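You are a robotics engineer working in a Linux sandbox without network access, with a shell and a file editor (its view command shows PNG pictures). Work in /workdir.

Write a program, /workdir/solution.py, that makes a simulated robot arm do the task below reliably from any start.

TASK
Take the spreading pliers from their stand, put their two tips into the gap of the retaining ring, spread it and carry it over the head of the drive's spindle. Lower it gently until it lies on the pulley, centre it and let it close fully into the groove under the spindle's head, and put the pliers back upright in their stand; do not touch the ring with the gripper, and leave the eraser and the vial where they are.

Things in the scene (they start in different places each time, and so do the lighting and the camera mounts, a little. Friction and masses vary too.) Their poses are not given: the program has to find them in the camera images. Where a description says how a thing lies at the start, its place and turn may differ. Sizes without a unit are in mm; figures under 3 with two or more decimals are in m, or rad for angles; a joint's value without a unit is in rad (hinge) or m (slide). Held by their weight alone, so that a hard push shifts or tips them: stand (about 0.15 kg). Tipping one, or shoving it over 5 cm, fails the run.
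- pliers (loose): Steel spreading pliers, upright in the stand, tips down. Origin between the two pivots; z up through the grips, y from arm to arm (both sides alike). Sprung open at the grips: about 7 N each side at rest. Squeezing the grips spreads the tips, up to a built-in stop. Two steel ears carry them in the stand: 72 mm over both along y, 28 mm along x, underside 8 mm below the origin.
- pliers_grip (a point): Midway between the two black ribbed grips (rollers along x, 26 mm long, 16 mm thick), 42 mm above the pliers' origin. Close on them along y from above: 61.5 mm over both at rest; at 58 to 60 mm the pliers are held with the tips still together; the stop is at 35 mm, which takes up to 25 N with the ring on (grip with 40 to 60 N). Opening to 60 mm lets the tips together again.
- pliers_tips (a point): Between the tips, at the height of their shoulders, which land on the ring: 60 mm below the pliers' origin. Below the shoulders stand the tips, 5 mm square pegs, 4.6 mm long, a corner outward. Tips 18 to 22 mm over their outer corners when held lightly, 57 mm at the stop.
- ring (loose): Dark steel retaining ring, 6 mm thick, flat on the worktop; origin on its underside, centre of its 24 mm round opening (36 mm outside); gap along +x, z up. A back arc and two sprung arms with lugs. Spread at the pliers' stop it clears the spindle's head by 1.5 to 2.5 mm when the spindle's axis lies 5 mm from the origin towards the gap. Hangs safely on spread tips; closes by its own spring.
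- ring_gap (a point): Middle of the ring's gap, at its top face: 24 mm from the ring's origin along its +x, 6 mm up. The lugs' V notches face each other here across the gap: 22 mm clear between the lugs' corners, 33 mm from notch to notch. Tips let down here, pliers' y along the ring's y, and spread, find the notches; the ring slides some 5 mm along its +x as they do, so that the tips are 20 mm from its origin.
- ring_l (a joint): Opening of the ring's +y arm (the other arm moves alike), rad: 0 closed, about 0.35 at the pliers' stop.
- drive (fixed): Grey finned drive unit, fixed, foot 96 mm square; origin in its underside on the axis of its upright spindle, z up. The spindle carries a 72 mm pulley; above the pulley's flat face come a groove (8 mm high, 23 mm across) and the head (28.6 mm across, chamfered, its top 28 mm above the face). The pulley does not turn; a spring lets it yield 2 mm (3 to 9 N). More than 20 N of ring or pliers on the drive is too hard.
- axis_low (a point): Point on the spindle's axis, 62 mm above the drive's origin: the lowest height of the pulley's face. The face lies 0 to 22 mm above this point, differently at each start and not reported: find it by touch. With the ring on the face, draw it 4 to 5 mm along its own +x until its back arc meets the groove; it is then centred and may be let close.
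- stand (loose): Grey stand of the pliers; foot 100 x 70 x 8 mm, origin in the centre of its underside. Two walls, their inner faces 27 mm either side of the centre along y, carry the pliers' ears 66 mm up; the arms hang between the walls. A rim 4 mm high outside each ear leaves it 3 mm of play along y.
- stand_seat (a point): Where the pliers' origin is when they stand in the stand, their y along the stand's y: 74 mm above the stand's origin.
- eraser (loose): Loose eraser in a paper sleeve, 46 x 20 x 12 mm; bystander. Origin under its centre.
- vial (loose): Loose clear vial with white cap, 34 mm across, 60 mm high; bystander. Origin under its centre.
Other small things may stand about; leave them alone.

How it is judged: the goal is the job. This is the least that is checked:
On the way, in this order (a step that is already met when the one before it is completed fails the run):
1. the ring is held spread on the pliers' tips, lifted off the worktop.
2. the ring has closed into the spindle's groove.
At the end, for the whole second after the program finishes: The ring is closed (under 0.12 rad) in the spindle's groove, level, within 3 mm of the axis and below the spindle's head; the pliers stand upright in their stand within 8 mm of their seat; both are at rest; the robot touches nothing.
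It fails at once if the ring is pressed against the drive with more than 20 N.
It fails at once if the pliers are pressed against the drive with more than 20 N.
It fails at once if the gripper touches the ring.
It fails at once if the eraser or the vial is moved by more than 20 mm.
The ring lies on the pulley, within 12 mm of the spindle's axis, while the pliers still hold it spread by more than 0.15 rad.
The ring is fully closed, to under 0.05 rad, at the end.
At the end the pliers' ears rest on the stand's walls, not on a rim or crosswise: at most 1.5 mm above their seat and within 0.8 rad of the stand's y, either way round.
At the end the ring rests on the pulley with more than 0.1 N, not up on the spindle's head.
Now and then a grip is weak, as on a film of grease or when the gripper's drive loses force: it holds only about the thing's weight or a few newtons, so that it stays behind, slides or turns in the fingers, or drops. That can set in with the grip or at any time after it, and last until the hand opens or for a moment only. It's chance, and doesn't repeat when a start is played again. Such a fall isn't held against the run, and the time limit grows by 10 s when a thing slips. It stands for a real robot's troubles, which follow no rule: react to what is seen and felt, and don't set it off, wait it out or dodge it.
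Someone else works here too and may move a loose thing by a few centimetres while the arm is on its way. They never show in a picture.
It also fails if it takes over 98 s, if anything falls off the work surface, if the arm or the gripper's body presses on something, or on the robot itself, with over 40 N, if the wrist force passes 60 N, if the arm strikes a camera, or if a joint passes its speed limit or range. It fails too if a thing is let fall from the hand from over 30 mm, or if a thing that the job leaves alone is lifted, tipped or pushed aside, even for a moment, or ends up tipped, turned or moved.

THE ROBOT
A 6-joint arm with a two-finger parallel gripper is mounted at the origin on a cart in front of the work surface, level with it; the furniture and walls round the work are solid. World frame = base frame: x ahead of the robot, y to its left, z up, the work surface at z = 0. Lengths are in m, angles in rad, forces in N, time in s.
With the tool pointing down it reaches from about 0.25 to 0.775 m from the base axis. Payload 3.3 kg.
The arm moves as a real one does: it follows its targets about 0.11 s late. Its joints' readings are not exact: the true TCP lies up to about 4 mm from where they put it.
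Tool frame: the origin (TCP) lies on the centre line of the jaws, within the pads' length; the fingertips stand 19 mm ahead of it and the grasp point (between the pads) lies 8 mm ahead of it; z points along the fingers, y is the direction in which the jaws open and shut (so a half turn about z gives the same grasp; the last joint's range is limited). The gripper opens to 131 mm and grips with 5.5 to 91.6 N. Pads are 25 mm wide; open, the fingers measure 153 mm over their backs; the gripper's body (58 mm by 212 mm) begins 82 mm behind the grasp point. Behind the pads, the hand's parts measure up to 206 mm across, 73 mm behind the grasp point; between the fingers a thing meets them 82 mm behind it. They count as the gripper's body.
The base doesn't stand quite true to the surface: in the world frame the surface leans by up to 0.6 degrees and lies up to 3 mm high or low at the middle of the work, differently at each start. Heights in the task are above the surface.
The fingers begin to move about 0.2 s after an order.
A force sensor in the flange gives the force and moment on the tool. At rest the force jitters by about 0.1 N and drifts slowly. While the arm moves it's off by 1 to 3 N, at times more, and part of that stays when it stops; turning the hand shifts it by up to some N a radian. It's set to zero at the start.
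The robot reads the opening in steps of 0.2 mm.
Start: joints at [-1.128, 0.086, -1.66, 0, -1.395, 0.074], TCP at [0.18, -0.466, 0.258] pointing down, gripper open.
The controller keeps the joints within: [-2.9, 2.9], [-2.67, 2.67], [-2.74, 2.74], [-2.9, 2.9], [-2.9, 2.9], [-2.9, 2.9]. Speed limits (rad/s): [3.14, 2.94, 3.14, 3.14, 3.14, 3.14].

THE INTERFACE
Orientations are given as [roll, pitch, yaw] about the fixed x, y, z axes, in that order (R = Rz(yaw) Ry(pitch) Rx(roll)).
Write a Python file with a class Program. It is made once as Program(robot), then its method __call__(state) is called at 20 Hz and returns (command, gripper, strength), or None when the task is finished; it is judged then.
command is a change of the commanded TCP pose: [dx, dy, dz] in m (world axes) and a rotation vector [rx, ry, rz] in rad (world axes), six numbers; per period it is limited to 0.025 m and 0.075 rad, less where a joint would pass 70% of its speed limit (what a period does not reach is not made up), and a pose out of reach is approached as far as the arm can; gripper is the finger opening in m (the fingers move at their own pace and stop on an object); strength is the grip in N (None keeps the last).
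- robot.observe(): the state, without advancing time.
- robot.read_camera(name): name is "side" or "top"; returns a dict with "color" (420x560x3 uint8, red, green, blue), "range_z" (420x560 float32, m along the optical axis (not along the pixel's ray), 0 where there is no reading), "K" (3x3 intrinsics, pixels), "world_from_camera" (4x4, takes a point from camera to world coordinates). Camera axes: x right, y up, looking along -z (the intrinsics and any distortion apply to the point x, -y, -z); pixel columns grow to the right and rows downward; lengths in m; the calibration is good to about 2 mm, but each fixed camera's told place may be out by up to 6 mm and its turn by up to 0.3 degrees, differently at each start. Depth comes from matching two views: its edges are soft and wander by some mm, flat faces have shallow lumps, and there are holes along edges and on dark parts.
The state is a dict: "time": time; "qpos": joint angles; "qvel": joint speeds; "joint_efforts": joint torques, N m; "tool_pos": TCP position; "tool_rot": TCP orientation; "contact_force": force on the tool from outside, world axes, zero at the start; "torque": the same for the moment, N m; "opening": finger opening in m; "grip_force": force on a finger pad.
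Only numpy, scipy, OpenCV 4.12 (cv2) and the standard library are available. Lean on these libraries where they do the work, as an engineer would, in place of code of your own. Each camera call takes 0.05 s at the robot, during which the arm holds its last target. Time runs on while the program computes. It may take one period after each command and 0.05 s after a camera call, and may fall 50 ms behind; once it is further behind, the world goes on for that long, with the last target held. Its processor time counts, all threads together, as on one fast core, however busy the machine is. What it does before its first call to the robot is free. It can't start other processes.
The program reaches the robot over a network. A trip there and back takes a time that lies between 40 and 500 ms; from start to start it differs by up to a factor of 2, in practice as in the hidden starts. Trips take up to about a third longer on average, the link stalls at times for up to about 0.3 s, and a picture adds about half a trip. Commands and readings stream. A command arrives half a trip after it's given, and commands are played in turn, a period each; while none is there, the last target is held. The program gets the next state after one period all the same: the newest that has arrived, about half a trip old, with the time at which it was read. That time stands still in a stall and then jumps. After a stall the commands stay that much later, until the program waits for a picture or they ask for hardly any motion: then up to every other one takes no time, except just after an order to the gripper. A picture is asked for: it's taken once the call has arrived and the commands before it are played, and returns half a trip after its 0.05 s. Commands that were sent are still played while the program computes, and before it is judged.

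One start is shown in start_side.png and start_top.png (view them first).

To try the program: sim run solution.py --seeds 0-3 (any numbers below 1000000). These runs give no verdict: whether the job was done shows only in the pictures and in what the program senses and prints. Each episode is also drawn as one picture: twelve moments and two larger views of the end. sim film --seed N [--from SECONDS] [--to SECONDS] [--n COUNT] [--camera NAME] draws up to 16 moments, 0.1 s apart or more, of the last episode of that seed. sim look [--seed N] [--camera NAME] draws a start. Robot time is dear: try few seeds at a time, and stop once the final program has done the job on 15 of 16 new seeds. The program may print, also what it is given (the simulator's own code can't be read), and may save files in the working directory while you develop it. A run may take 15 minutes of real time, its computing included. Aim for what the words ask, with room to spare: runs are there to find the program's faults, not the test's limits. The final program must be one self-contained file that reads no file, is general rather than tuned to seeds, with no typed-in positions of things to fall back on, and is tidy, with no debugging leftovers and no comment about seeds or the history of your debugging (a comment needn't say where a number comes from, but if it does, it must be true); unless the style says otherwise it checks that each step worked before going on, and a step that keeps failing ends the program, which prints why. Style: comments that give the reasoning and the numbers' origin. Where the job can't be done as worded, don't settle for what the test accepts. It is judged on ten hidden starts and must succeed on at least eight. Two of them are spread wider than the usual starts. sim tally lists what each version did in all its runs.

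View /workdir/start_side.png

View /workdir/start_top.png

```bash
cd /workdir; ls -la; sim --help; sim run --help; sim film --help; sim look --help; nproc; python3 -c "import numpy,scipy,cv2;print(numpy.__version__,scipy.__version__)"; python3 -c "import matplotlib"
```

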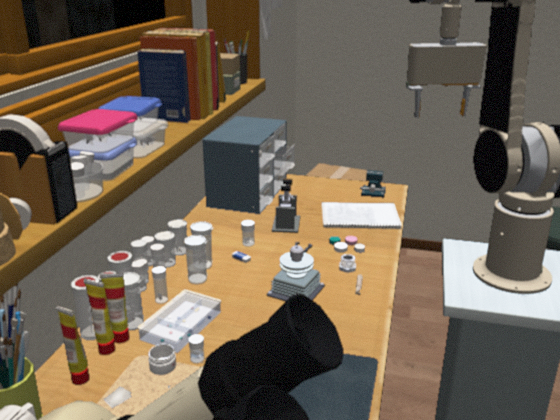

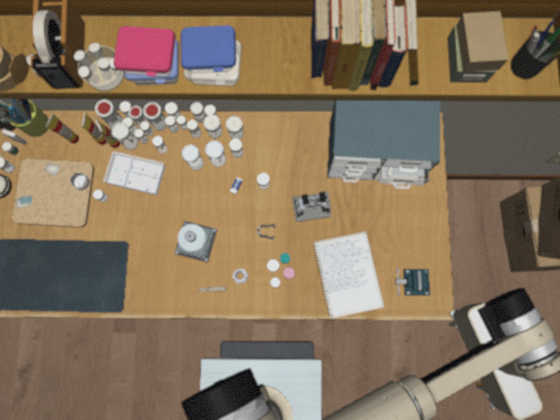

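```text
total 812
drwxr-xr-x  3 agent agent   4096 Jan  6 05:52 .
drwxr-xr-x 23 root  root    4096 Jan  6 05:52 ..
drwxr-xr-x  2 agent agent   4096 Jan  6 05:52 pics
-rw-r--r--  1 agent agent 423120 Jan  1  1970 start_side.png
-rw-r--r--  1 agent agent 392907 Jan  1  1970 start_top.png
usage: sim [-h] {run,look,film,tally} ...

positional arguments:
  {run,look,film,tally}

options:
  -h, --help            show this help message and exit
usage: sim run [-h] [--seeds SEEDS] [--film] program

positional arguments:
  program

options:
  -h, --help     show this help message and exit
  --seeds SEEDS
  --film
usage: sim film [-h] [--seed SEED] [--from START] [--to STOP] [--n N]
                [--camera CAMERA]

options:
  -h, --help       show this help message and exit
  --seed SEED
  --from START
  --to STOP
  --n N
  --camera CAMERA
usage: sim look [-h] [--seed SEED] [--camera CAMERA]

options:
  -h, --help       show this help message and exit
  --seed SEED
  --camera CAMERA
4
2.3.5 1.16.1
Traceback (most recent call last):
  File "<string>", line 1, in <module>
    import matplotlib
ModuleNotFoundError: No module named 'matplotlib'
```

```bash
cd /workdir; mkdir -p data; cat > cap.py <<'E'
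import numpy as np, pickle, time, os
class Program:
    def __init__(s, robot):
        s.r=robot
    def __call__(s, st):
        d={'st':st,'top':[],'side':[]}
        for i in range(4):
            for c in('top','side'):
                d[c].append(s.r.read_camera(c)); print(c,s.r.observe()['time'])
        n='/workdir/data/cap_%d.pkl'%(time.time_ns())
        print(n,st)
        pickle.dump(d,open(n,'wb'))
        return None
E
sim run cap.py --seeds 0-5; ls data pics
```

```text
seed 0: ran (2.5 s)
  peaks (forces smoothed over 0.04 s; joint_speed as a share of its limit): {'wrist_N': 0.03, 'joint_speed': 0.0}
  printed:
    top 0.1167
    side 0.25
    top 0.4417
    side 0.5833
    top 0.7167
    side 0.8917
    top 1.0333
    side 1.175
    /workdir/data/cap_1799215201730567360.pkl {'time': 0.0, 'qpos': array([-1.12800828e+00,  8.64858479e-02, -1.66077081e+00,  1.16482335e-04,
           -1.39520307e+00,  7.39741454e-02]), 'qvel': array([ 0.00112812, -0.00057412, -0.00212149, -0.00068355, -0.00133562,
            0.00010467]), 'joint_efforts': array([-5.98621205e-02, -2.82051174e+01,  2.30776101e+01, -9.80301836e-01,
            1.80093344e-02,  3.98057509e-03]), 'tool_pos': array([ 0.18019181, -0.4661726 ,  0.2570873 ]), 'tool_rot': array([-3.14154238e+00,  8.73174956e-04, -1.20200280e+00]), 'contact_force': array([0., 0., 0.]), 'torque': array([-5.46733843e-05, -7.69271984e-04,  4.65340623e-04]), 'grip_force': 0.0, 'opening': 0.131202}
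seed 1: ran (2.69 s)
  peaks (forces smoothed over 0.04 s; joint_speed as a share of its limit): {'wrist_N': 0.02, 'joint_speed': 0.0}
  printed:
    top 0.125
    side 0.3083
    top 0.4917
    side 0.6583
    top 0.85
    side 1.0167
    top 1.1833
    side 1.35
    /workdir/data/cap_1799215202043869299.pkl {'time': 0.0, 'qpos': array([-1.12800170e+00,  8.64988127e-02, -1.66078951e+00,  1.00555182e-04,
           -1.39519839e+00,  7.40060319e-02]), 'qvel': array([-0.00052041,  0.00036398, -0.00165044, -0.00039915,  0.00150913,
            0.00152353]), 'joint_efforts': array([ 1.73568597e-01, -2.21667266e+01,  1.91254064e+01, -9.43959003e-01,
            2.17524573e-02,  9.09735994e-03]), 'tool_pos': array([ 0.1801875 , -0.46616792,  0.25707294]), 'tool_rot': array([-3.14156004e+00,  8.98931427e-04, -1.20202533e+00]), 'contact_force': array([0., 0., 0.]), 'torque': array([0.0089163 , 0.00594386, 0.00335976]), 'grip_force': 0.0, 'opening': 0.131202}
seed 2: ran (2.75 s)
  peaks (forces smoothed over 0.04 s; joint_speed as a share of its limit): {'wrist_N': 0.03, 'joint_speed': 0.0}
  printed:
    top 0.225
    side 0.4083
    top 0.5667
    side 0.7417
    top 0.9083
    side 1.075
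    top 1.2417
    side 1.4167
    /workdir/data/cap_1799215204611660292.pkl {'time': 0.0, 'qpos': array([-1.12797878e+00,  8.64970197e-02, -1.66078227e+00,  1.16531500e-04,
           -1.39521265e+00,  7.40155686e-02]), 'qvel': array([-0.00065875, -0.00091634,  0.00125377,  0.00074456,  0.00145926,
           -0.00168223]), 'joint_efforts': array([-1.15874905e-01, -2.82099048e+01,  1.91371176e+01, -9.88659428e-01,
            2.01933620e-02, -7.01536383e-03]), 'tool_pos': array([ 0.18020209, -0.46615994,  0.25707641]), 'tool_rot': array([-3.14154475e+00,  9.05306136e-04, -1.20201473e+00]), 'contact_force': array([0., 0., 0.]), 'torque': array([-0.00013688,  0.00129534,  0.00097681]), 'grip_force': 0.0, 'opening': 0.131202}
seed 3: ran (3.09 s)
  peaks (forces smoothed over 0.04 s; joint_speed as a share of its limit): {'wrist_N': 0.03, 'joint_speed': 0.0}
  printed:
    top 0.1667
    side 0.3917
    top 0.6333
    side 0.8417
    top 1.0667
    side 1.3
    top 1.5083
    side 1.7417
    /workdir/data/cap_1799215202472215498.pkl {'time': 0.0, 'qpos': array([-1.12798850e+00,  8.64995984e-02, -1.66079343e+00,  1.17005925e-04,
           -1.39517995e+00,  7.39995886e-02]), 'qvel': array([-0.00103135,  0.00112501, -0.00034845,  0.00123731,  0.00036803,
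           -0.00118246]), 'joint_efforts': array([-2.18930459e-01, -2.23325564e+01,  1.90857368e+01, -9.95824052e-01,
            1.68382108e-03, -1.37834112e-03]), 'tool_pos': array([ 0.18020032, -0.46616714,  0.25706991]), 'tool_rot': array([-3.14154286e+00,  8.86430032e-04, -1.20200856e+00]), 'contact_force': array([0., 0., 0.]), 'torque': array([-0.00701931,  0.00109942,  0.005351  ]), 'grip_force': 0.0, 'opening': 0.131202}
seed 4: ran (2.55 s)
  peaks (forces smoothed over 0.04 s; joint_speed as a share of its limit): {'wrist_N': 0.02, 'joint_speed': 0.0}
  printed:
    top 0.1167
    side 0.275
    top 0.4083
    side 0.5917
    top 0.75
    side 0.9083
    top 1.0583
    side 1.2167
    /workdir/data/cap_1799215212771412385.pkl {'time': 0.0, 'qpos': array([-1.12799809e+00,  8.65007018e-02, -1.66078524e+00,  1.20241347e-04,
           -1.39519516e+00,  7.39988383e-02]), 'qvel': array([-0.00034411,  0.00042587, -0.00101057, -0.001057  , -0.00072955,
            0.00063529]), 'joint_efforts': array([ 1.40397302e-01, -2.22475540e+01,  1.91044004e+01, -9.47141261e-01,
           -4.55640206e-03, -5.36696802e-03]), 'tool_pos': array([ 0.18019607, -0.4661669 ,  0.25707301]), 'tool_rot': array([-3.14154029e+00,  8.94764168e-04, -1.20201796e+00]), 'contact_force': array([0., 0., 0.]), 'torque': array([ 0.00124517, -0.00232888,  0.01089803]), 'grip_force': 0.0, 'opening': 0.131202}
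seed 5: ran (2.92 s)
  peaks (forces smoothed over 0.04 s; joint_speed as a share of its limit): {'wrist_N': 0.02, 'joint_speed': 0.0}
  printed:
    top 0.1167
    side 0.4833
    top 0.65
    side 0.85
    top 1.0417
    side 1.2083
    top 1.3833
    side 1.575
    /workdir/data/cap_1799215213087478640.pkl {'time': 0.0, 'qpos': array([-1.12799009e+00,  8.64843038e-02, -1.66078870e+00,  9.63524974e-05,
           -1.39519604e+00,  7.39837359e-02]), 'qvel': array([ 5.90401151e-04,  2.31952182e-03, -9.89426571e-04, -1.90889236e-03,
            3.19626166e-04, -9.89454629e-05]), 'joint_efforts': array([-1.00802258e-01, -2.20604395e+01,  1.91402502e+01, -9.77014626e-01,
            1.93324728e-02,  4.55329168e-03]), 'tool_pos': array([ 0.18019231, -0.46616774,  0.25708076]), 'tool_rot': array([-3.14156284e+00,  8.81006194e-04, -1.20199069e+00]), 'contact_force': array([0., 0., 0.]), 'torque': array([-0.01048816, -0.0036888 , -0.00089479]), 'grip_force': 0.0, 'opening': 0.131202}
6 run
data:
cap_1799215201730567360.pkl
cap_1799215202043869299.pkl
cap_1799215202472215498.pkl
cap_1799215204611660292.pkl
cap_1799215212771412385.pkl
cap_1799215213087478640.pkl

pics:
```

```bash
cd /workdir; cd data; mv cap_1799215201730567360.pkl s0.pkl; mv cap_1799215202043869299.pkl s1.pkl; mv cap_1799215204611660292.pkl s2.pkl; mv cap_1799215202472215498.pkl s3.pkl; mv cap_1799215212771412385.pkl s4.pkl; mv cap_1799215213087478640.pkl s5.pkl; cd ..; ls pics
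cat > v.py <<'E'
import pickle,numpy as np,cv2
np.set_printoptions(precision=4,suppress=True)
D=[pickle.load(open(f'data/s{i}.pkl','rb')) for i in range(6)]
for c in('top','side'):
    for d in D[:3]:
        print(c,d[c][0].keys(),d[c][0]['K'],d[c][0]['world_from_camera'],sep='\n')
    im=[np.mean([f['color'] for f in d[c]],0).astype(np.uint8)[...,::-1] for d in D]
    cv2.imwrite(f'pics/all_{c}.png',np.vstack([np.hstack(im[:3]),np.hstack(im[3:])]))
    a,b=D[0][c][0],D[0][c][1]
    m=(a['range_z']>0)&(b['range_z']>0)
    print(np.std(a['color'].astype(float)-b['color']),np.median(abs(a['range_z']-b['range_z'])[m]))
E
python3 v.py
```

View /workdir/pics/all_top.png

View /workdir/pics/all_side.png

```text
top
dict_keys(['color', 'range_z', 'K', 'world_from_camera'])
[[531.7232   0.     279.7341]
 [  0.     531.7232 208.2643]
 [  0.       0.       1.    ]]
[[-0.0041  0.9779 -0.2089  0.2723]
 [-1.     -0.0049 -0.0035 -0.051 ]
 [-0.0045  0.2089  0.9779  1.4412]
 [ 0.      0.      0.      1.    ]]
top
dict_keys(['color', 'range_z', 'K', 'world_from_camera'])
[[531.7232   0.     279.7341]
 [  0.     531.7232 208.2643]
 [  0.       0.       1.    ]]
[[-0.019   0.9839 -0.1779  0.2838]
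 [-0.9998 -0.018   0.0068 -0.0529]
 [ 0.0035  0.178   0.984   1.436 ]
 [ 0.      0.      0.      1.    ]]
top
dict_keys(['color', 'range_z', 'K', 'world_from_camera'])
[[531.7232   0.     279.7341]
 [  0.     531.7232 208.2643]
 [  0.       0.       1.    ]]
[[-0.0247  0.9782 -0.2061  0.2556]
 [-0.9996 -0.0272 -0.0094 -0.0713]
 [-0.0148  0.2057  0.9785  1.4616]
 [ 0.      0.      0.      1.    ]]
3.5137846771493115 0.0036410093
side
dict_keys(['color', 'range_z', 'K', 'world_from_camera'])
[[570.3943   0.     287.2482]
 [  0.     570.3943 206.985 ]
 [  0.       0.       1.    ]]
[[-0.9728  0.0763 -0.2185  0.2218]
 [-0.231  -0.3783  0.8964  1.2326]
 [-0.0142  0.9225  0.3856  0.6574]
 [ 0.      0.      0.      1.    ]]
side
dict_keys(['color', 'range_z', 'K', 'world_from_camera'])
[[570.3943   0.     287.2482]
 [  0.     570.3943 206.985 ]
 [  0.       0.       1.    ]]
[[-0.9764  0.087  -0.1978  0.2448]
 [-0.2161 -0.3888  0.8956  1.2416]
 [ 0.001   0.9172  0.3984  0.6724]
 [ 0.      0.      0.      1.    ]]
side
dict_keys(['color', 'range_z', 'K', 'world_from_camera'])
[[570.3943   0.     287.2482]
 [  0.     570.3943 206.985 ]
 [  0.       0.       1.    ]]
[[-0.9724  0.0685 -0.2232  0.2432]
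 [-0.2319 -0.3933  0.8897  1.2315]
 [-0.0268  0.9169  0.3983  0.6736]
 [ 0.      0.      0.      1.    ]]
4.777322828768776 0.00373137
```

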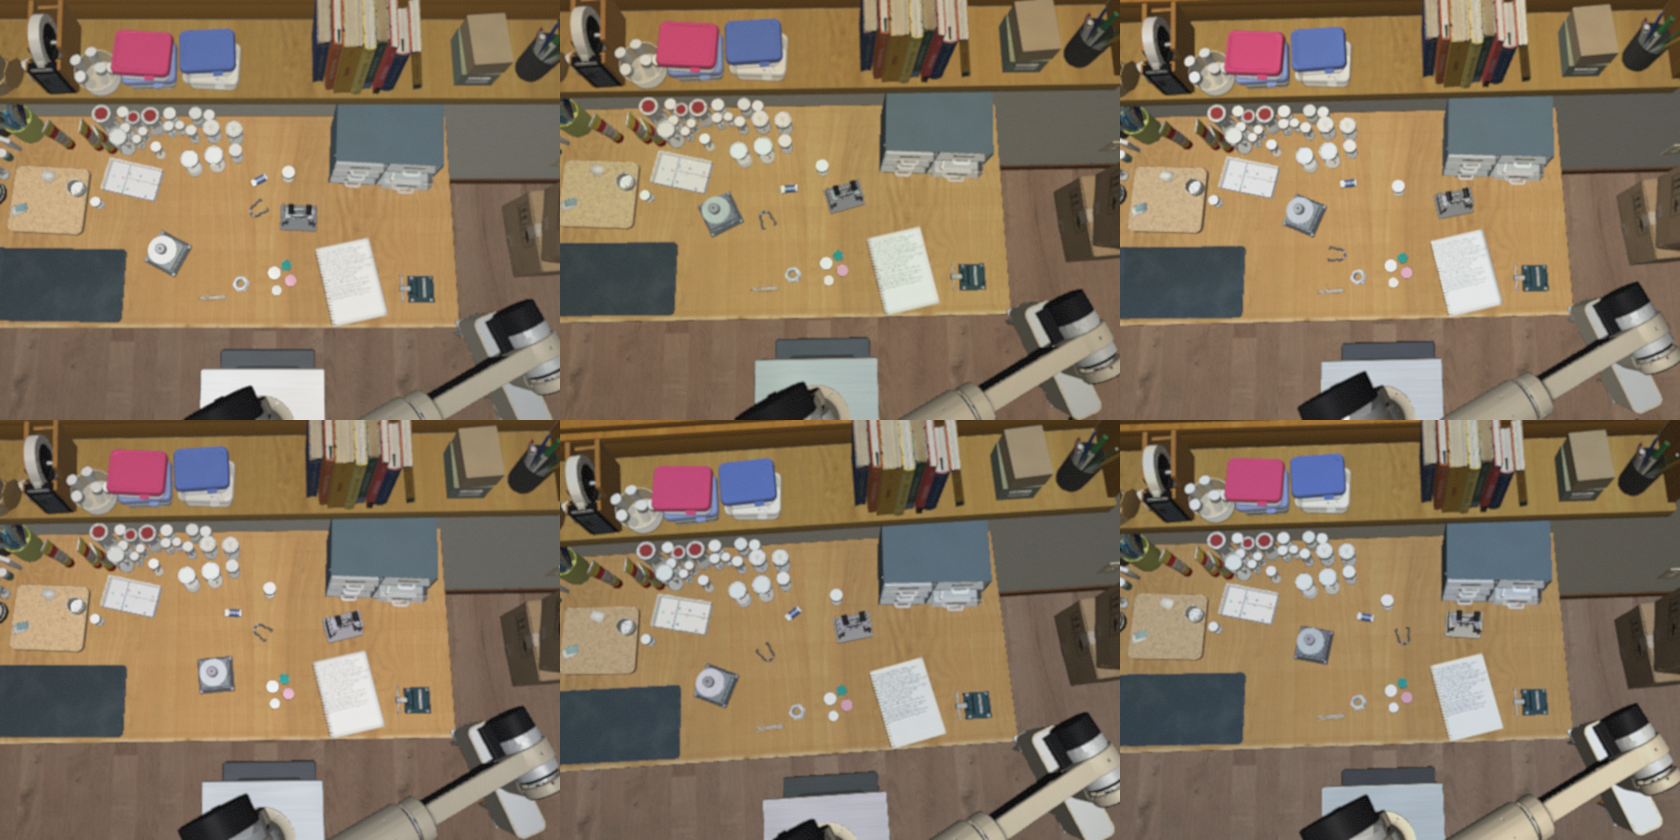

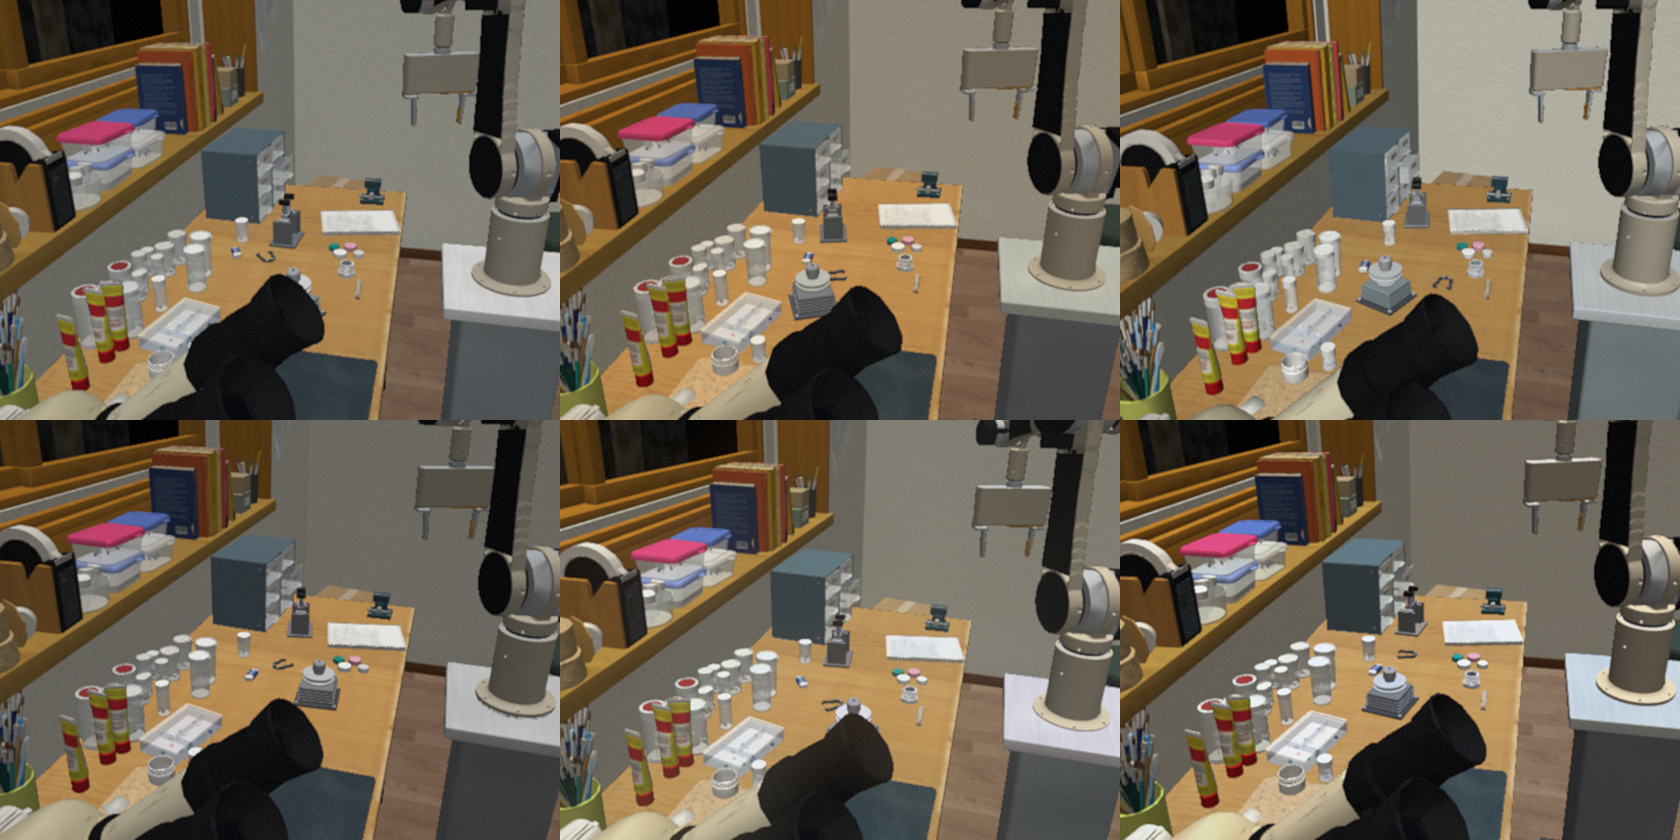

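```bash
cd /workdir; cat > v2.py <<'E'
import pickle,numpy as np,cv2
np.set_printoptions(precision=4,suppress=True)
D=[pickle.load(open(f'data/s{i}.pkl','rb')) for i in range(6)]
P=[[(259,208),(298,215),(167,252)],[(208,220),(284,194),(160,213)],[(216,254),(334,201),(184,214)],[(262,212),(344,205),(215,254)],[(205,231),(293,206),(155,264)],[(283,215),(344,203),(193,224)]]
def cloud(fr):
    z=np.array([f['range_z'] for f in fr]);n=(z>0).sum(0);z=z.sum(0)/np.maximum(n,1);z[n==0]=np.nan
    K=fr[0]['K'];T=fr[0]['world_from_camera'];v,u=np.mgrid[:420,:560]
    p=np.stack([(u-K[0,2])/K[0,0]*z,-(v-K[1,2])/K[1,1]*z,-z],-1)
    return p@T[:3,:3].T+T[:3,3]
rows=[[],[],[],[],[],[]]
for d,p in zip(D,P):
    im=np.mean([f['color'] for f in d['top']],0).astype(np.uint8)[...,::-1];W=cloud(d['top'])
    for k,(u,v) in enumerate(p):
        r=15 if k==0 else 30
        rows[k].append(cv2.resize(im[v-r:v+r,u-r:u+r],(300,300),interpolation=cv2.INTER_CUBIC))
        z=W[v-r:v+r,u-r:u+r,2]
        g=cv2.applyColorMap(np.clip(np.nan_to_num((z+.01)/(.03 if k==0 else .14))*255,0,255).astype(np.uint8),cv2.COLORMAP_JET);g[np.isnan(z)]=0
        rows[k+3].append(cv2.resize(g,(300,300),interpolation=cv2.INTER_NEAREST))
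        print(W[v,u],end=' ')
    print()
cv2.imwrite('pics/z.png',np.vstack([np.hstack(r) for r in rows]))
W=cloud(D[0]['top']);z=W[...,2]
g=cv2.applyColorMap(np.clip(np.nan_to_num((z+.02)/.04)*255,0,255).astype(np.uint8),cv2.COLORMAP_JET)
g2=cv2.applyColorMap(np.clip(np.nan_to_num((z)/.4)*255,0,255).astype(np.uint8),cv2.COLORMAP_JET)
print([W[v,u] for u,v in[(335,150),(352,182),(400,185),(280,100),(213,155),(280,320),(350,80)]])
W=cloud(D[0]['side']);z=W[...,2]
g3=cv2.applyColorMap(np.clip(np.nan_to_num((z+.02)/.04)*255,0,255).astype(np.uint8),cv2.COLORMAP_JET)
print([W[v,u] for u,v in[(280,320),(260,140),(288,160),(283,190)]])
cv2.imwrite('pics/d.png',np.hstack([g,g2,g3]))
E
python3 v2.py; sim look --seed 2; ls pics
```

View /workdir/pics/z.png

View /workdir/pics/d.png

```text
[0.5807 0.0116 0.0026] [ 0.5519 -0.0948  0.0452] [0.4487 0.2434 0.0857] 
[0.5143 0.1337 0.0008] [ 0.5742 -0.0747  0.0433] [0.5243 0.2501 0.0683] 
[0.4387 0.1216 0.0031] [ 0.5692 -0.2058  0.0489] [0.538  0.1966 0.0802] 
[ 0.5486 -0.0085  0.0028] [ 0.5539 -0.2307  0.0567] [0.4232 0.1102 0.0854] 
[ 0.5368  0.1436 -0.0081] [ 0.5783 -0.1012  0.0455] [0.446  0.2643 0.0719] 
[ 0.5543 -0.0699 -0.0091] [ 0.5712 -0.2381  0.0397] [0.5241 0.1724 0.0626] 
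[array([ 0.7   , -0.1878,  0.1464]), array([ 0.6508, -0.2465,  0.0135]), array([ 0.6157, -0.3561,  0.1132]), array([ 0.7879, -0.0484,  0.2592]), array([0.7021, 0.1287, 0.1039]), array([ 0.2771, -0.0453,  0.0053]), array([ 0.8004, -0.2053,  0.3381])]
[array([0.294 , 0.9586, 0.4672]), array([ 0.6727, -0.298 ,  0.2021]), array([ 0.6117, -0.3861,  0.1172]), array([ 0.6284, -0.3831,  0.0189])]
picture: /workdir/pics/look_1.png
all_side.png
all_top.png
d.png
look_1.png
z.png
```

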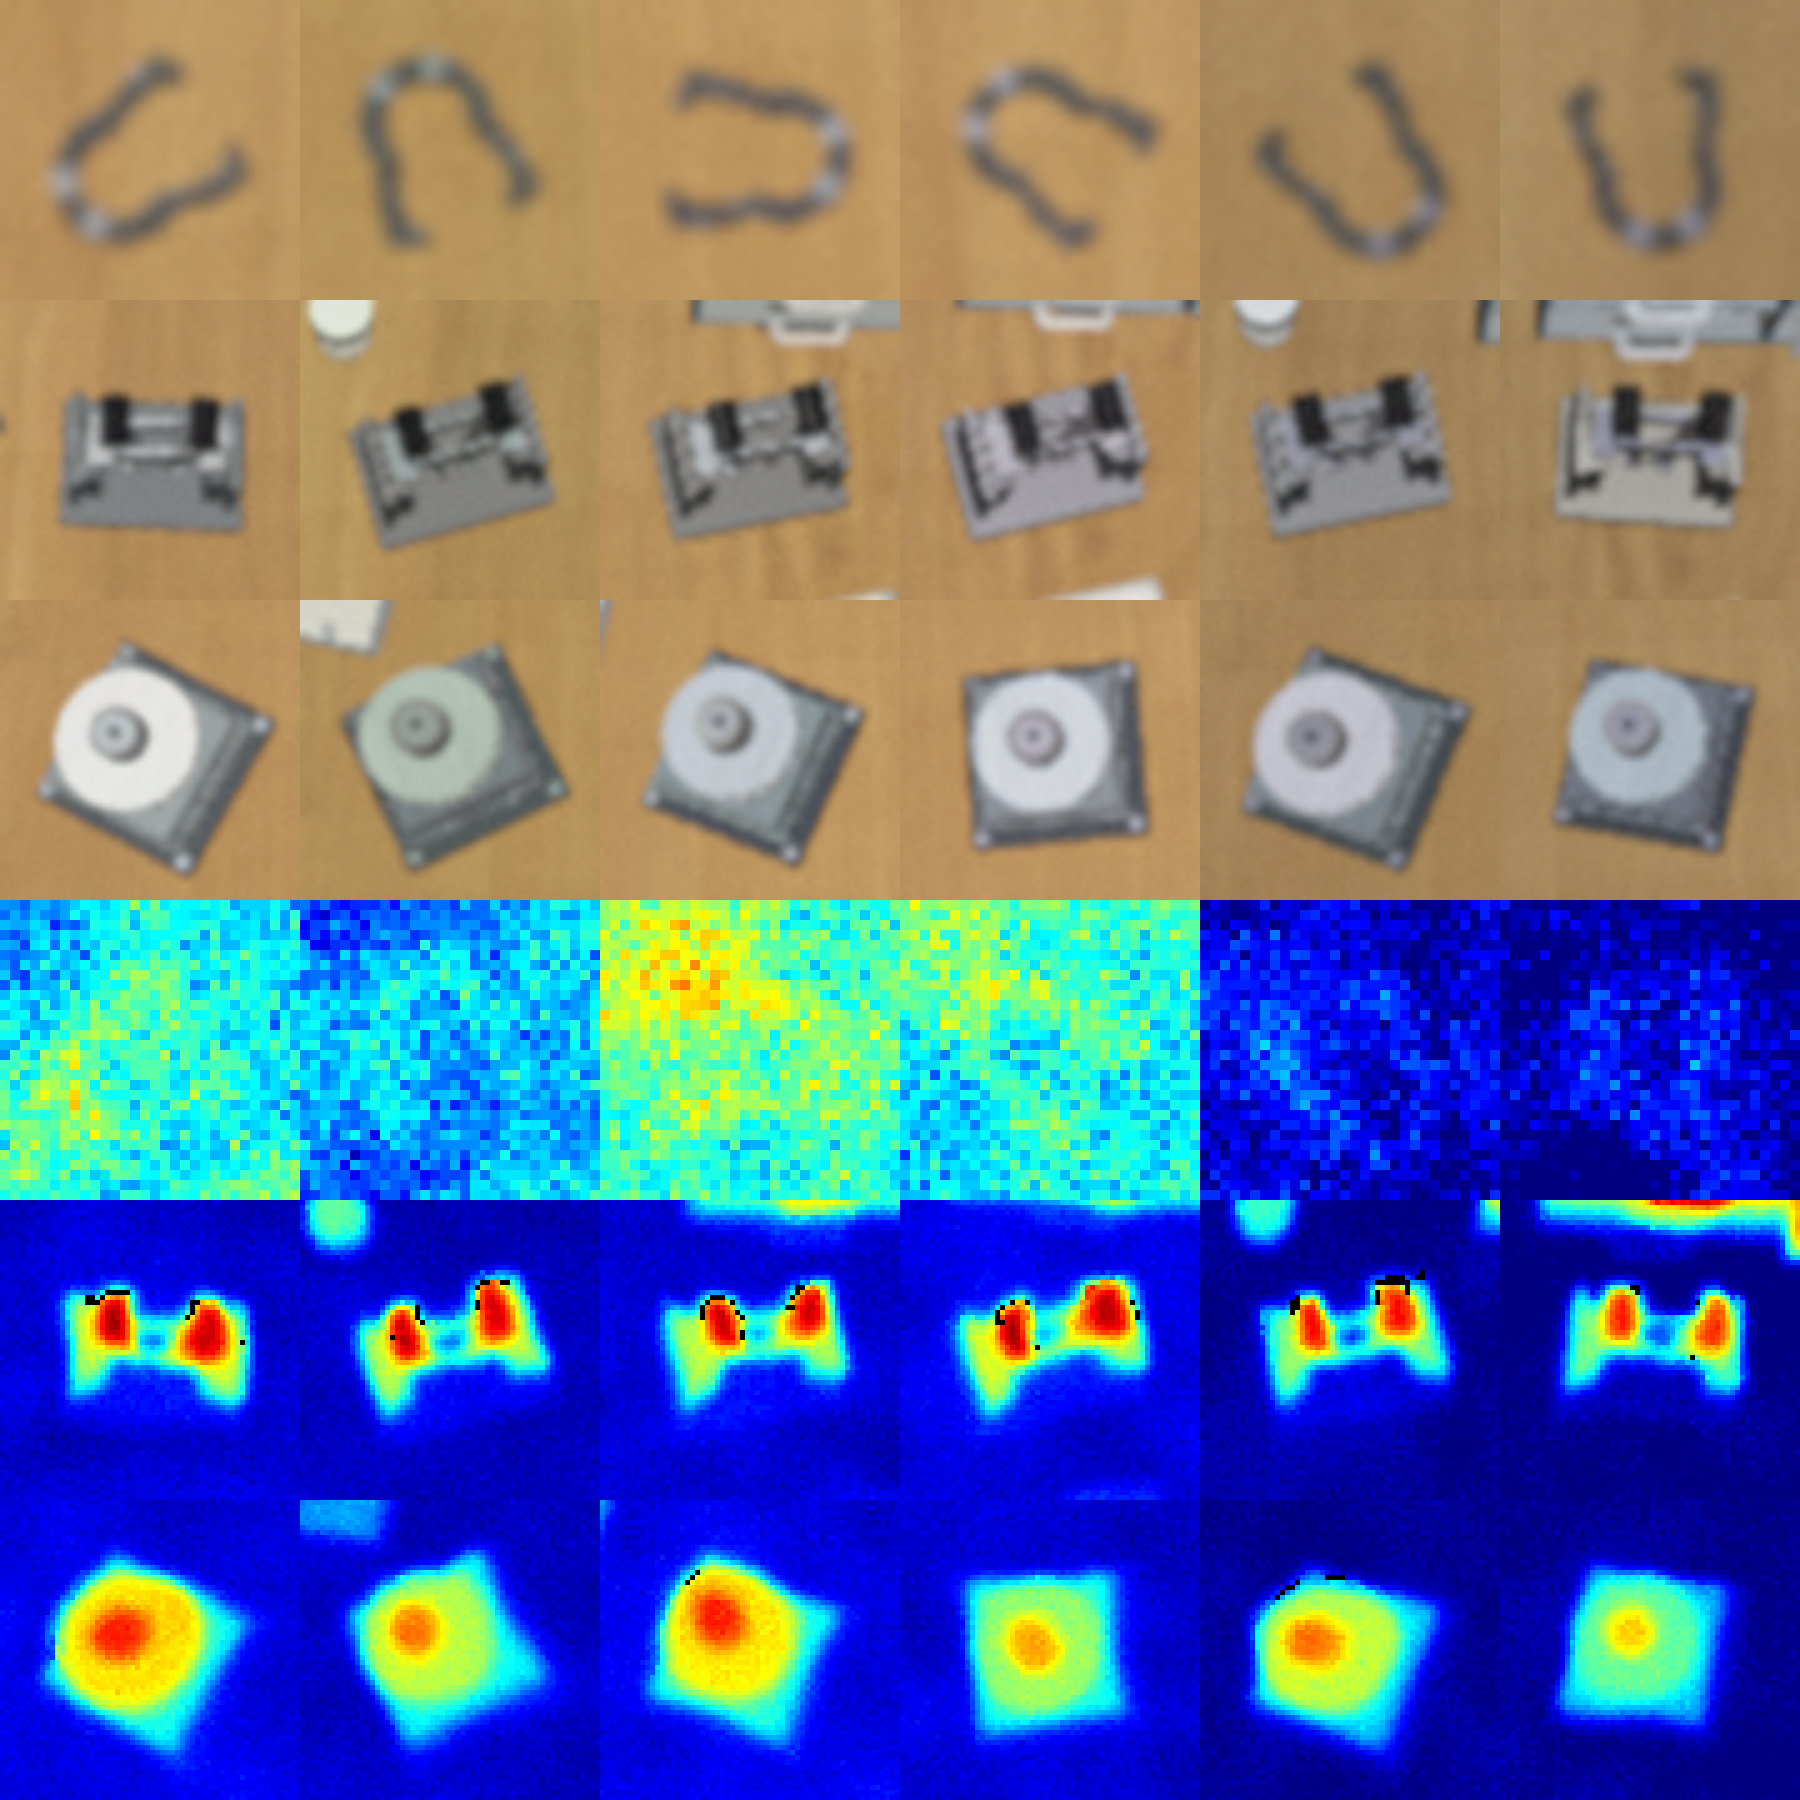

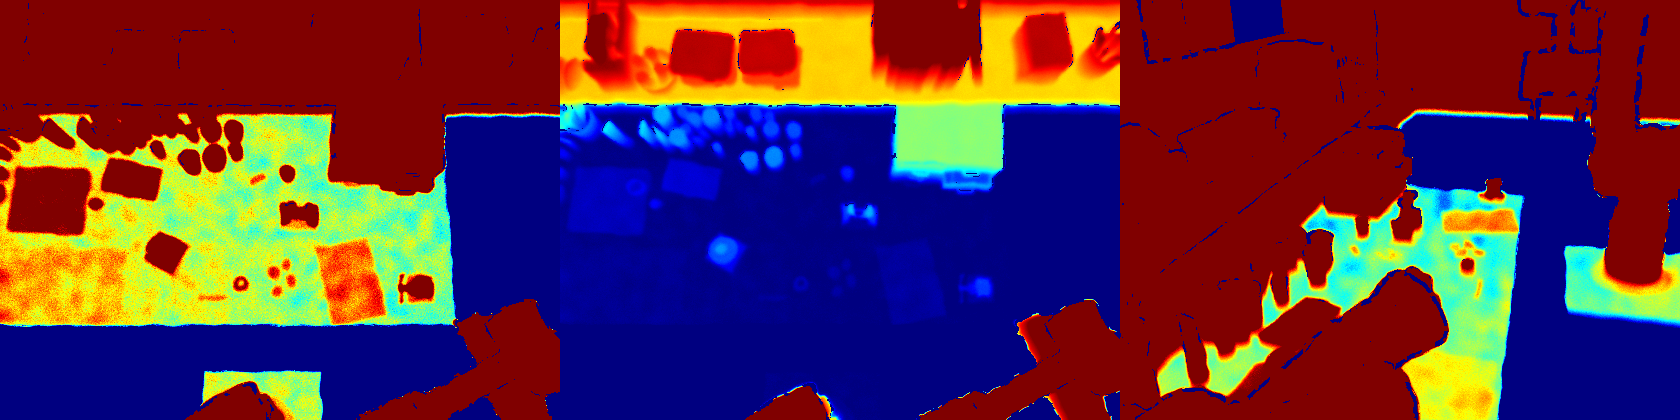

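View /workdir/pics/look_1.png

```bash
cd /workdir; sim look --seed 2 --camera foo; sim film --seed 2 --n 2 --camera foo;  sim film --seed 2 --n 2; sim tally; ls pics
```

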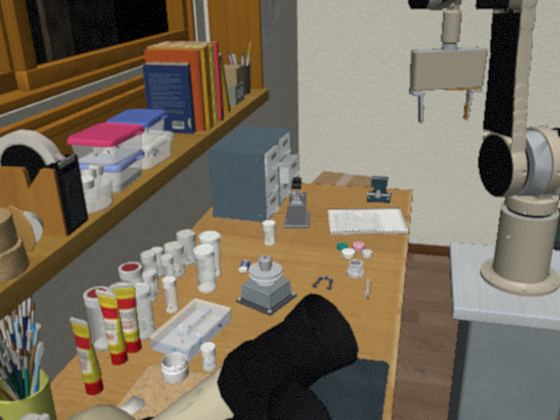

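```text
picture: /workdir/pics/part_0_2.png
version 1, cap.py: 6 runs, on seeds 0-5; peak wrist force 0 N, highest fall 0 mm, largest shift of a thing to be left alone 0 mm
The program as it stands hasn't run.
all_side.png
all_top.png
d.png
look_1.png
part_0_2.png
z.png
refused: cameras: side, top
refused: cameras: side, top
```

```bash
cd /workdir; cat > vis.py <<'E'
import cv2
import numpy as np
from scipy.spatial.transform import Rotation
cv2.setNumThreads(1)
MM=1e-3
def pose(p=(0,0,0),yaw=0.,R=None):
    T=np.eye(4);T[:3,3]=p
    c,s=np.cos(yaw),np.sin(yaw)
    T[:3,:3]=[[c,-s,0],[s,c,0],[0,0,1]] if R is None else R
    return T
def apply(T,p): return np.asarray(p)@T[:3,:3].T+T[:3,3]
def box(x,y,z): return np.array([(a,b,c) for a in x for b in y for c in z])*MM
def disc(r,z,x=0,y=0,n=32):
    a=np.arange(n)*2*np.pi/n
    return np.vstack([np.c_[x+r*np.cos(a),y+r*np.sin(a),np.full(n,h)] for h in z])*MM
def placed(T,parts): return [(k,apply(T,p)) for k,p in parts]
class View:
    def __init__(s,fr):
        s.color=np.mean([f['color'] for f in fr],0,dtype=np.float32)
        z=np.array([f['range_z'] for f in fr]);s.depth=z.sum(0)/np.maximum((z>0).sum(0),1).astype(np.float32)
        s.K=np.array(fr[0]['K']);s.T=np.array(fr[0]['world_from_camera']);s.eye=s.T[:3,3]
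    def project(s,p):
        q=(np.asarray(p)-s.eye)@s.T[:3,:3]
        return np.stack([s.K[0,2]-s.K[0,0]*q[...,0]/q[...,2],s.K[1,2]+s.K[1,1]*q[...,1]/q[...,2]],-1)
    def rays(s,u,v):
        return np.stack([(u-s.K[0,2])/s.K[0,0],(s.K[1,2]-v)/s.K[1,1],-np.ones(np.shape(u))],-1)@s.T[:3,:3].T
    def cloud(s):
        v,u=np.indices(s.depth.shape)
        return s.eye+s.rays(u,v)*s.depth[...,None]
SS=6
BLUR=[0.7]
def cover(view,parts,win):
    u0,v0,u1,v1=win
    lab=np.zeros(((v1-v0)*SS,(u1-u0)*SS),np.uint8)
    for k,p in parts:
        q=((view.project(p)-(u0,v0)+.5)*SS-.5)*16
        cv2.fillConvexPoly(lab,cv2.convexHull(np.rint(q).astype(np.int32)),k,cv2.LINE_8,4)
    n=max(k for k,_ in parts)
    out=[cv2.resize(cv2.compare(lab,k,cv2.CMP_EQ),(u1-u0,v1-v0),interpolation=cv2.INTER_AREA) for k in range(1,n+1)]
    return np.stack([cv2.GaussianBlur(o.astype(np.float32)/255,(5,5),BLUR[0]).ravel() for o in out],1)
def window(view,parts,m=4):
    q=view.project(np.vstack([p for _,p in parts]))
    a=np.clip(np.floor(q.min(0))-m,0,(556,416));b=np.clip(np.ceil(q.max(0))+m,a+4,(560,420))
    return (*a.astype(int),*b.astype(int))
def crop(im,w): return im[w[1]:w[3],w[0]:w[2]]
def plane(view):
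    P=view.cloud()[::3,::3].reshape(-1,3);c=view.color[::3,::3].reshape(-1,3)
    P=P[(abs(P[:,2])<.025)&(P[:,0]>.3)&(P[:,0]<.75)&(abs(P[:,1])<.4)&(c[:,0]>1.3*c[:,2])]
    A=np.c_[P[:,:2],np.ones(len(P))];m=np.ones(len(P),bool)
    for _ in range(4):
        k=np.linalg.lstsq(A[m],P[m,2],rcond=None)[0];m=abs(A@k-P[:,2])<.006
    return k
def ortho(view,T,hx,hy,step,img=None):
    y,x=np.mgrid[hy:-hy-1e-9:-step,-hx:hx+1e-9:step]
    q=view.project(apply(T,np.stack([x,y,0*x],-1))).astype(np.float32)
    return cv2.remap(view.color if img is None else img,q[...,0],q[...,1],cv2.INTER_CUBIC)
def gn(f,x,steps,it=8):
    x=np.array(x,float);S=np.diag(steps)
    for _ in range(it):
        r=f(x);J=np.stack([(f(x+d)-f(x-d))/2 for d in S],1)
        d=-np.linalg.solve(J.T@J+np.eye(len(x)),J.T@r);d/=max(1,abs(d).max()/4)
        x+=d*steps
        if abs(d).max()<.05:break
    return x
E
cat > t1.py <<'E'
from vis import *
import pickle
np.set_printoptions(precision=4,suppress=True,linewidth=160)
D=[pickle.load(open(f'data/s{i}.pkl','rb')) for i in range(6)]
P=[(259,208,-.9),(208,220,3.45),(216,254,1.45),(262,212,-2.15),(205,231,.6),(283,215,.15)]
def ringm(s):
    a=np.radians(np.linspace(180,s[0],8));pts=[(s[9]*np.cos(t),s[9]*np.sin(t),s[10]) for t in a]+[(s[1],s[2],s[11]),(s[3],s[4],s[11]),(s[5],s[6],s[11])]
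    o=[]
    for g in(1,-1):
        for p,q in zip(pts,pts[1:]):o.append((1,np.vstack([disc(p[2],(0,6),p[0],g*p[1],8),disc(q[2],(0,6),q[0],g*q[1],8)])))
    for g in(1,-1):o.append((2,disc(2.5,(6,7),s[7],g*s[8],12)))
    return o
s=np.array([60,16,15,24,19,30,14,-12,9,15,3,2.5],float)
V=[View(d['top']) for d in D];PL=[plane(v) for v in V];X=[];W=[]
for d,k in zip(D,PL):
    k2=plane(View(d['side']));print(k,k@[.5,0,1],k2,k2@[.5,0,1])
def res(i,x,m):
    v=V[i];A=cover(v,placed(pose((x[0],x[1],PL[i]@[x[0],x[1],1]),x[2]),m),W[i]);A=np.c_[A,1-A.sum(1)];b=crop(v.color,W[i]).reshape(-1,3)
    return (A@np.linalg.lstsq(A,b,rcond=None)[0]-b).ravel()
for v,p,k in zip(V,P,PL):
    r=v.rays(p[0],p[1]);q=v.eye-r*(v.eye[2]-k@[.5,0,1])/r[2];x=np.array([q[0]-.007*np.cos(p[2]),q[1]-.007*np.sin(p[2]),p[2]]);X.append(x);W.append(window(v,placed(pose((*x[:2],0),x[2]),ringm(s))))
for it in range(7):
    m=ringm(s)
    X=[gn(lambda x:res(i,x,m),X[i],[.0005,.0005,.02]) for i in range(6)]
    def f(s):
        BLUR[0]=s[-1];m=ringm(s);return np.concatenate([res(i,X[i],m) for i in range(6)])
    t=gn(f,[*s,BLUR[0]],[3]+[.5]*8+[.3,.3,.3,.05],2);s=t[:-1];print(t,f(t).std())
print(np.array(X))
o=np.mean([ortho(V[i],pose((*X[i][:2],PL[i]@[*X[i][:2],1]+.003),X[i][2]),.04,.03,.0001) for i in range(6)],0)
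o=np.clip((o-80)*2,0,255).astype(np.uint8)[...,::-1].copy()
for x in range(0,801,100):
    for y in range(0,601,100):cv2.circle(o,(x,y),2,(0,0,255),-1)
cv2.imwrite('pics/z.png',o)
E
time python3 t1.py
```

View /workdir/pics/z.png

```text
[-0.0031  0.0057  0.0035] 0.0019041613092304613 [-0.0012  0.0065 -0.0012] -0.0018450206598069597
[-0.0078  0.0033  0.0028] -0.0010439103798723934 [-0.0109 -0.0026  0.007 ] 0.0015483289101602023
[0.0024 0.0078 0.0012] 0.0024306937531580666 [ 0.0041  0.0105 -0.01  ] -0.007956733646162568
[ 0.0073 -0.0012 -0.0013] 0.0023162912443313467 [ 0.0095 -0.0035 -0.0003] 0.0044366786176648
[-0.0089 -0.0009 -0.0023] -0.006703281733862644 [-0.0076 -0.0008  0.0033] -0.0005045897226535444
[ 0.0004  0.0082 -0.0089] -0.008727060969545843 [ 0.0029  0.0092 -0.0014] 5.968874089889e-05
[ 67.493   15.1279  16.9478  27.5354  18.9062  29.7686  14.2134 -12.3732   7.6339  14.8268   2.4738   2.165    0.8965] 3.6158094
[ 66.734   14.6124  16.8708  27.8914  18.9032  29.2767  14.0378 -12.4796   7.5054  14.8748   2.3384   2.0109   0.902 ] 3.5787914
[ 67.4422  15.3096  17.0316  27.8476  18.8905  29.1968  13.9713 -12.5241   7.5008  14.913    2.2967   1.9776   0.9043] 3.5639517
[ 67.4124  15.0471  17.0009  27.6197  18.971   29.1188  13.9447 -12.5807   7.5101  14.9435   2.3457   2.0171   0.8994] 3.5488112
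[ 66.947   15.1632  17.0862  27.6386  18.8913  29.0622  14.0005 -12.6477   7.4573  14.9879   2.3791   2.0546   0.8934] 3.5434842
[ 66.2375  14.0942  16.8442  27.5319  18.919   29.0651  14.0434 -12.6905   7.4631  14.9979   2.4435   2.1128   0.8859] 3.5607958
[ 66.3257  14.1991  16.8486  27.5775  18.9615  29.0317  13.9174 -12.7025   7.4705  15.0365   2.2103   1.886    0.9159] 3.5439134
[[ 0.5735  0.0216 -0.9452]
 [ 0.5236  0.1413  3.5258]
 [ 0.4375  0.1128  1.4671]
 [ 0.5548 -0.0012 -2.1616]
 [ 0.525   0.1369  0.565 ]
 [ 0.5444 -0.0703  0.1357]]

real	0m5.551s
user	0m5.384s
sys	0m0.475s
```

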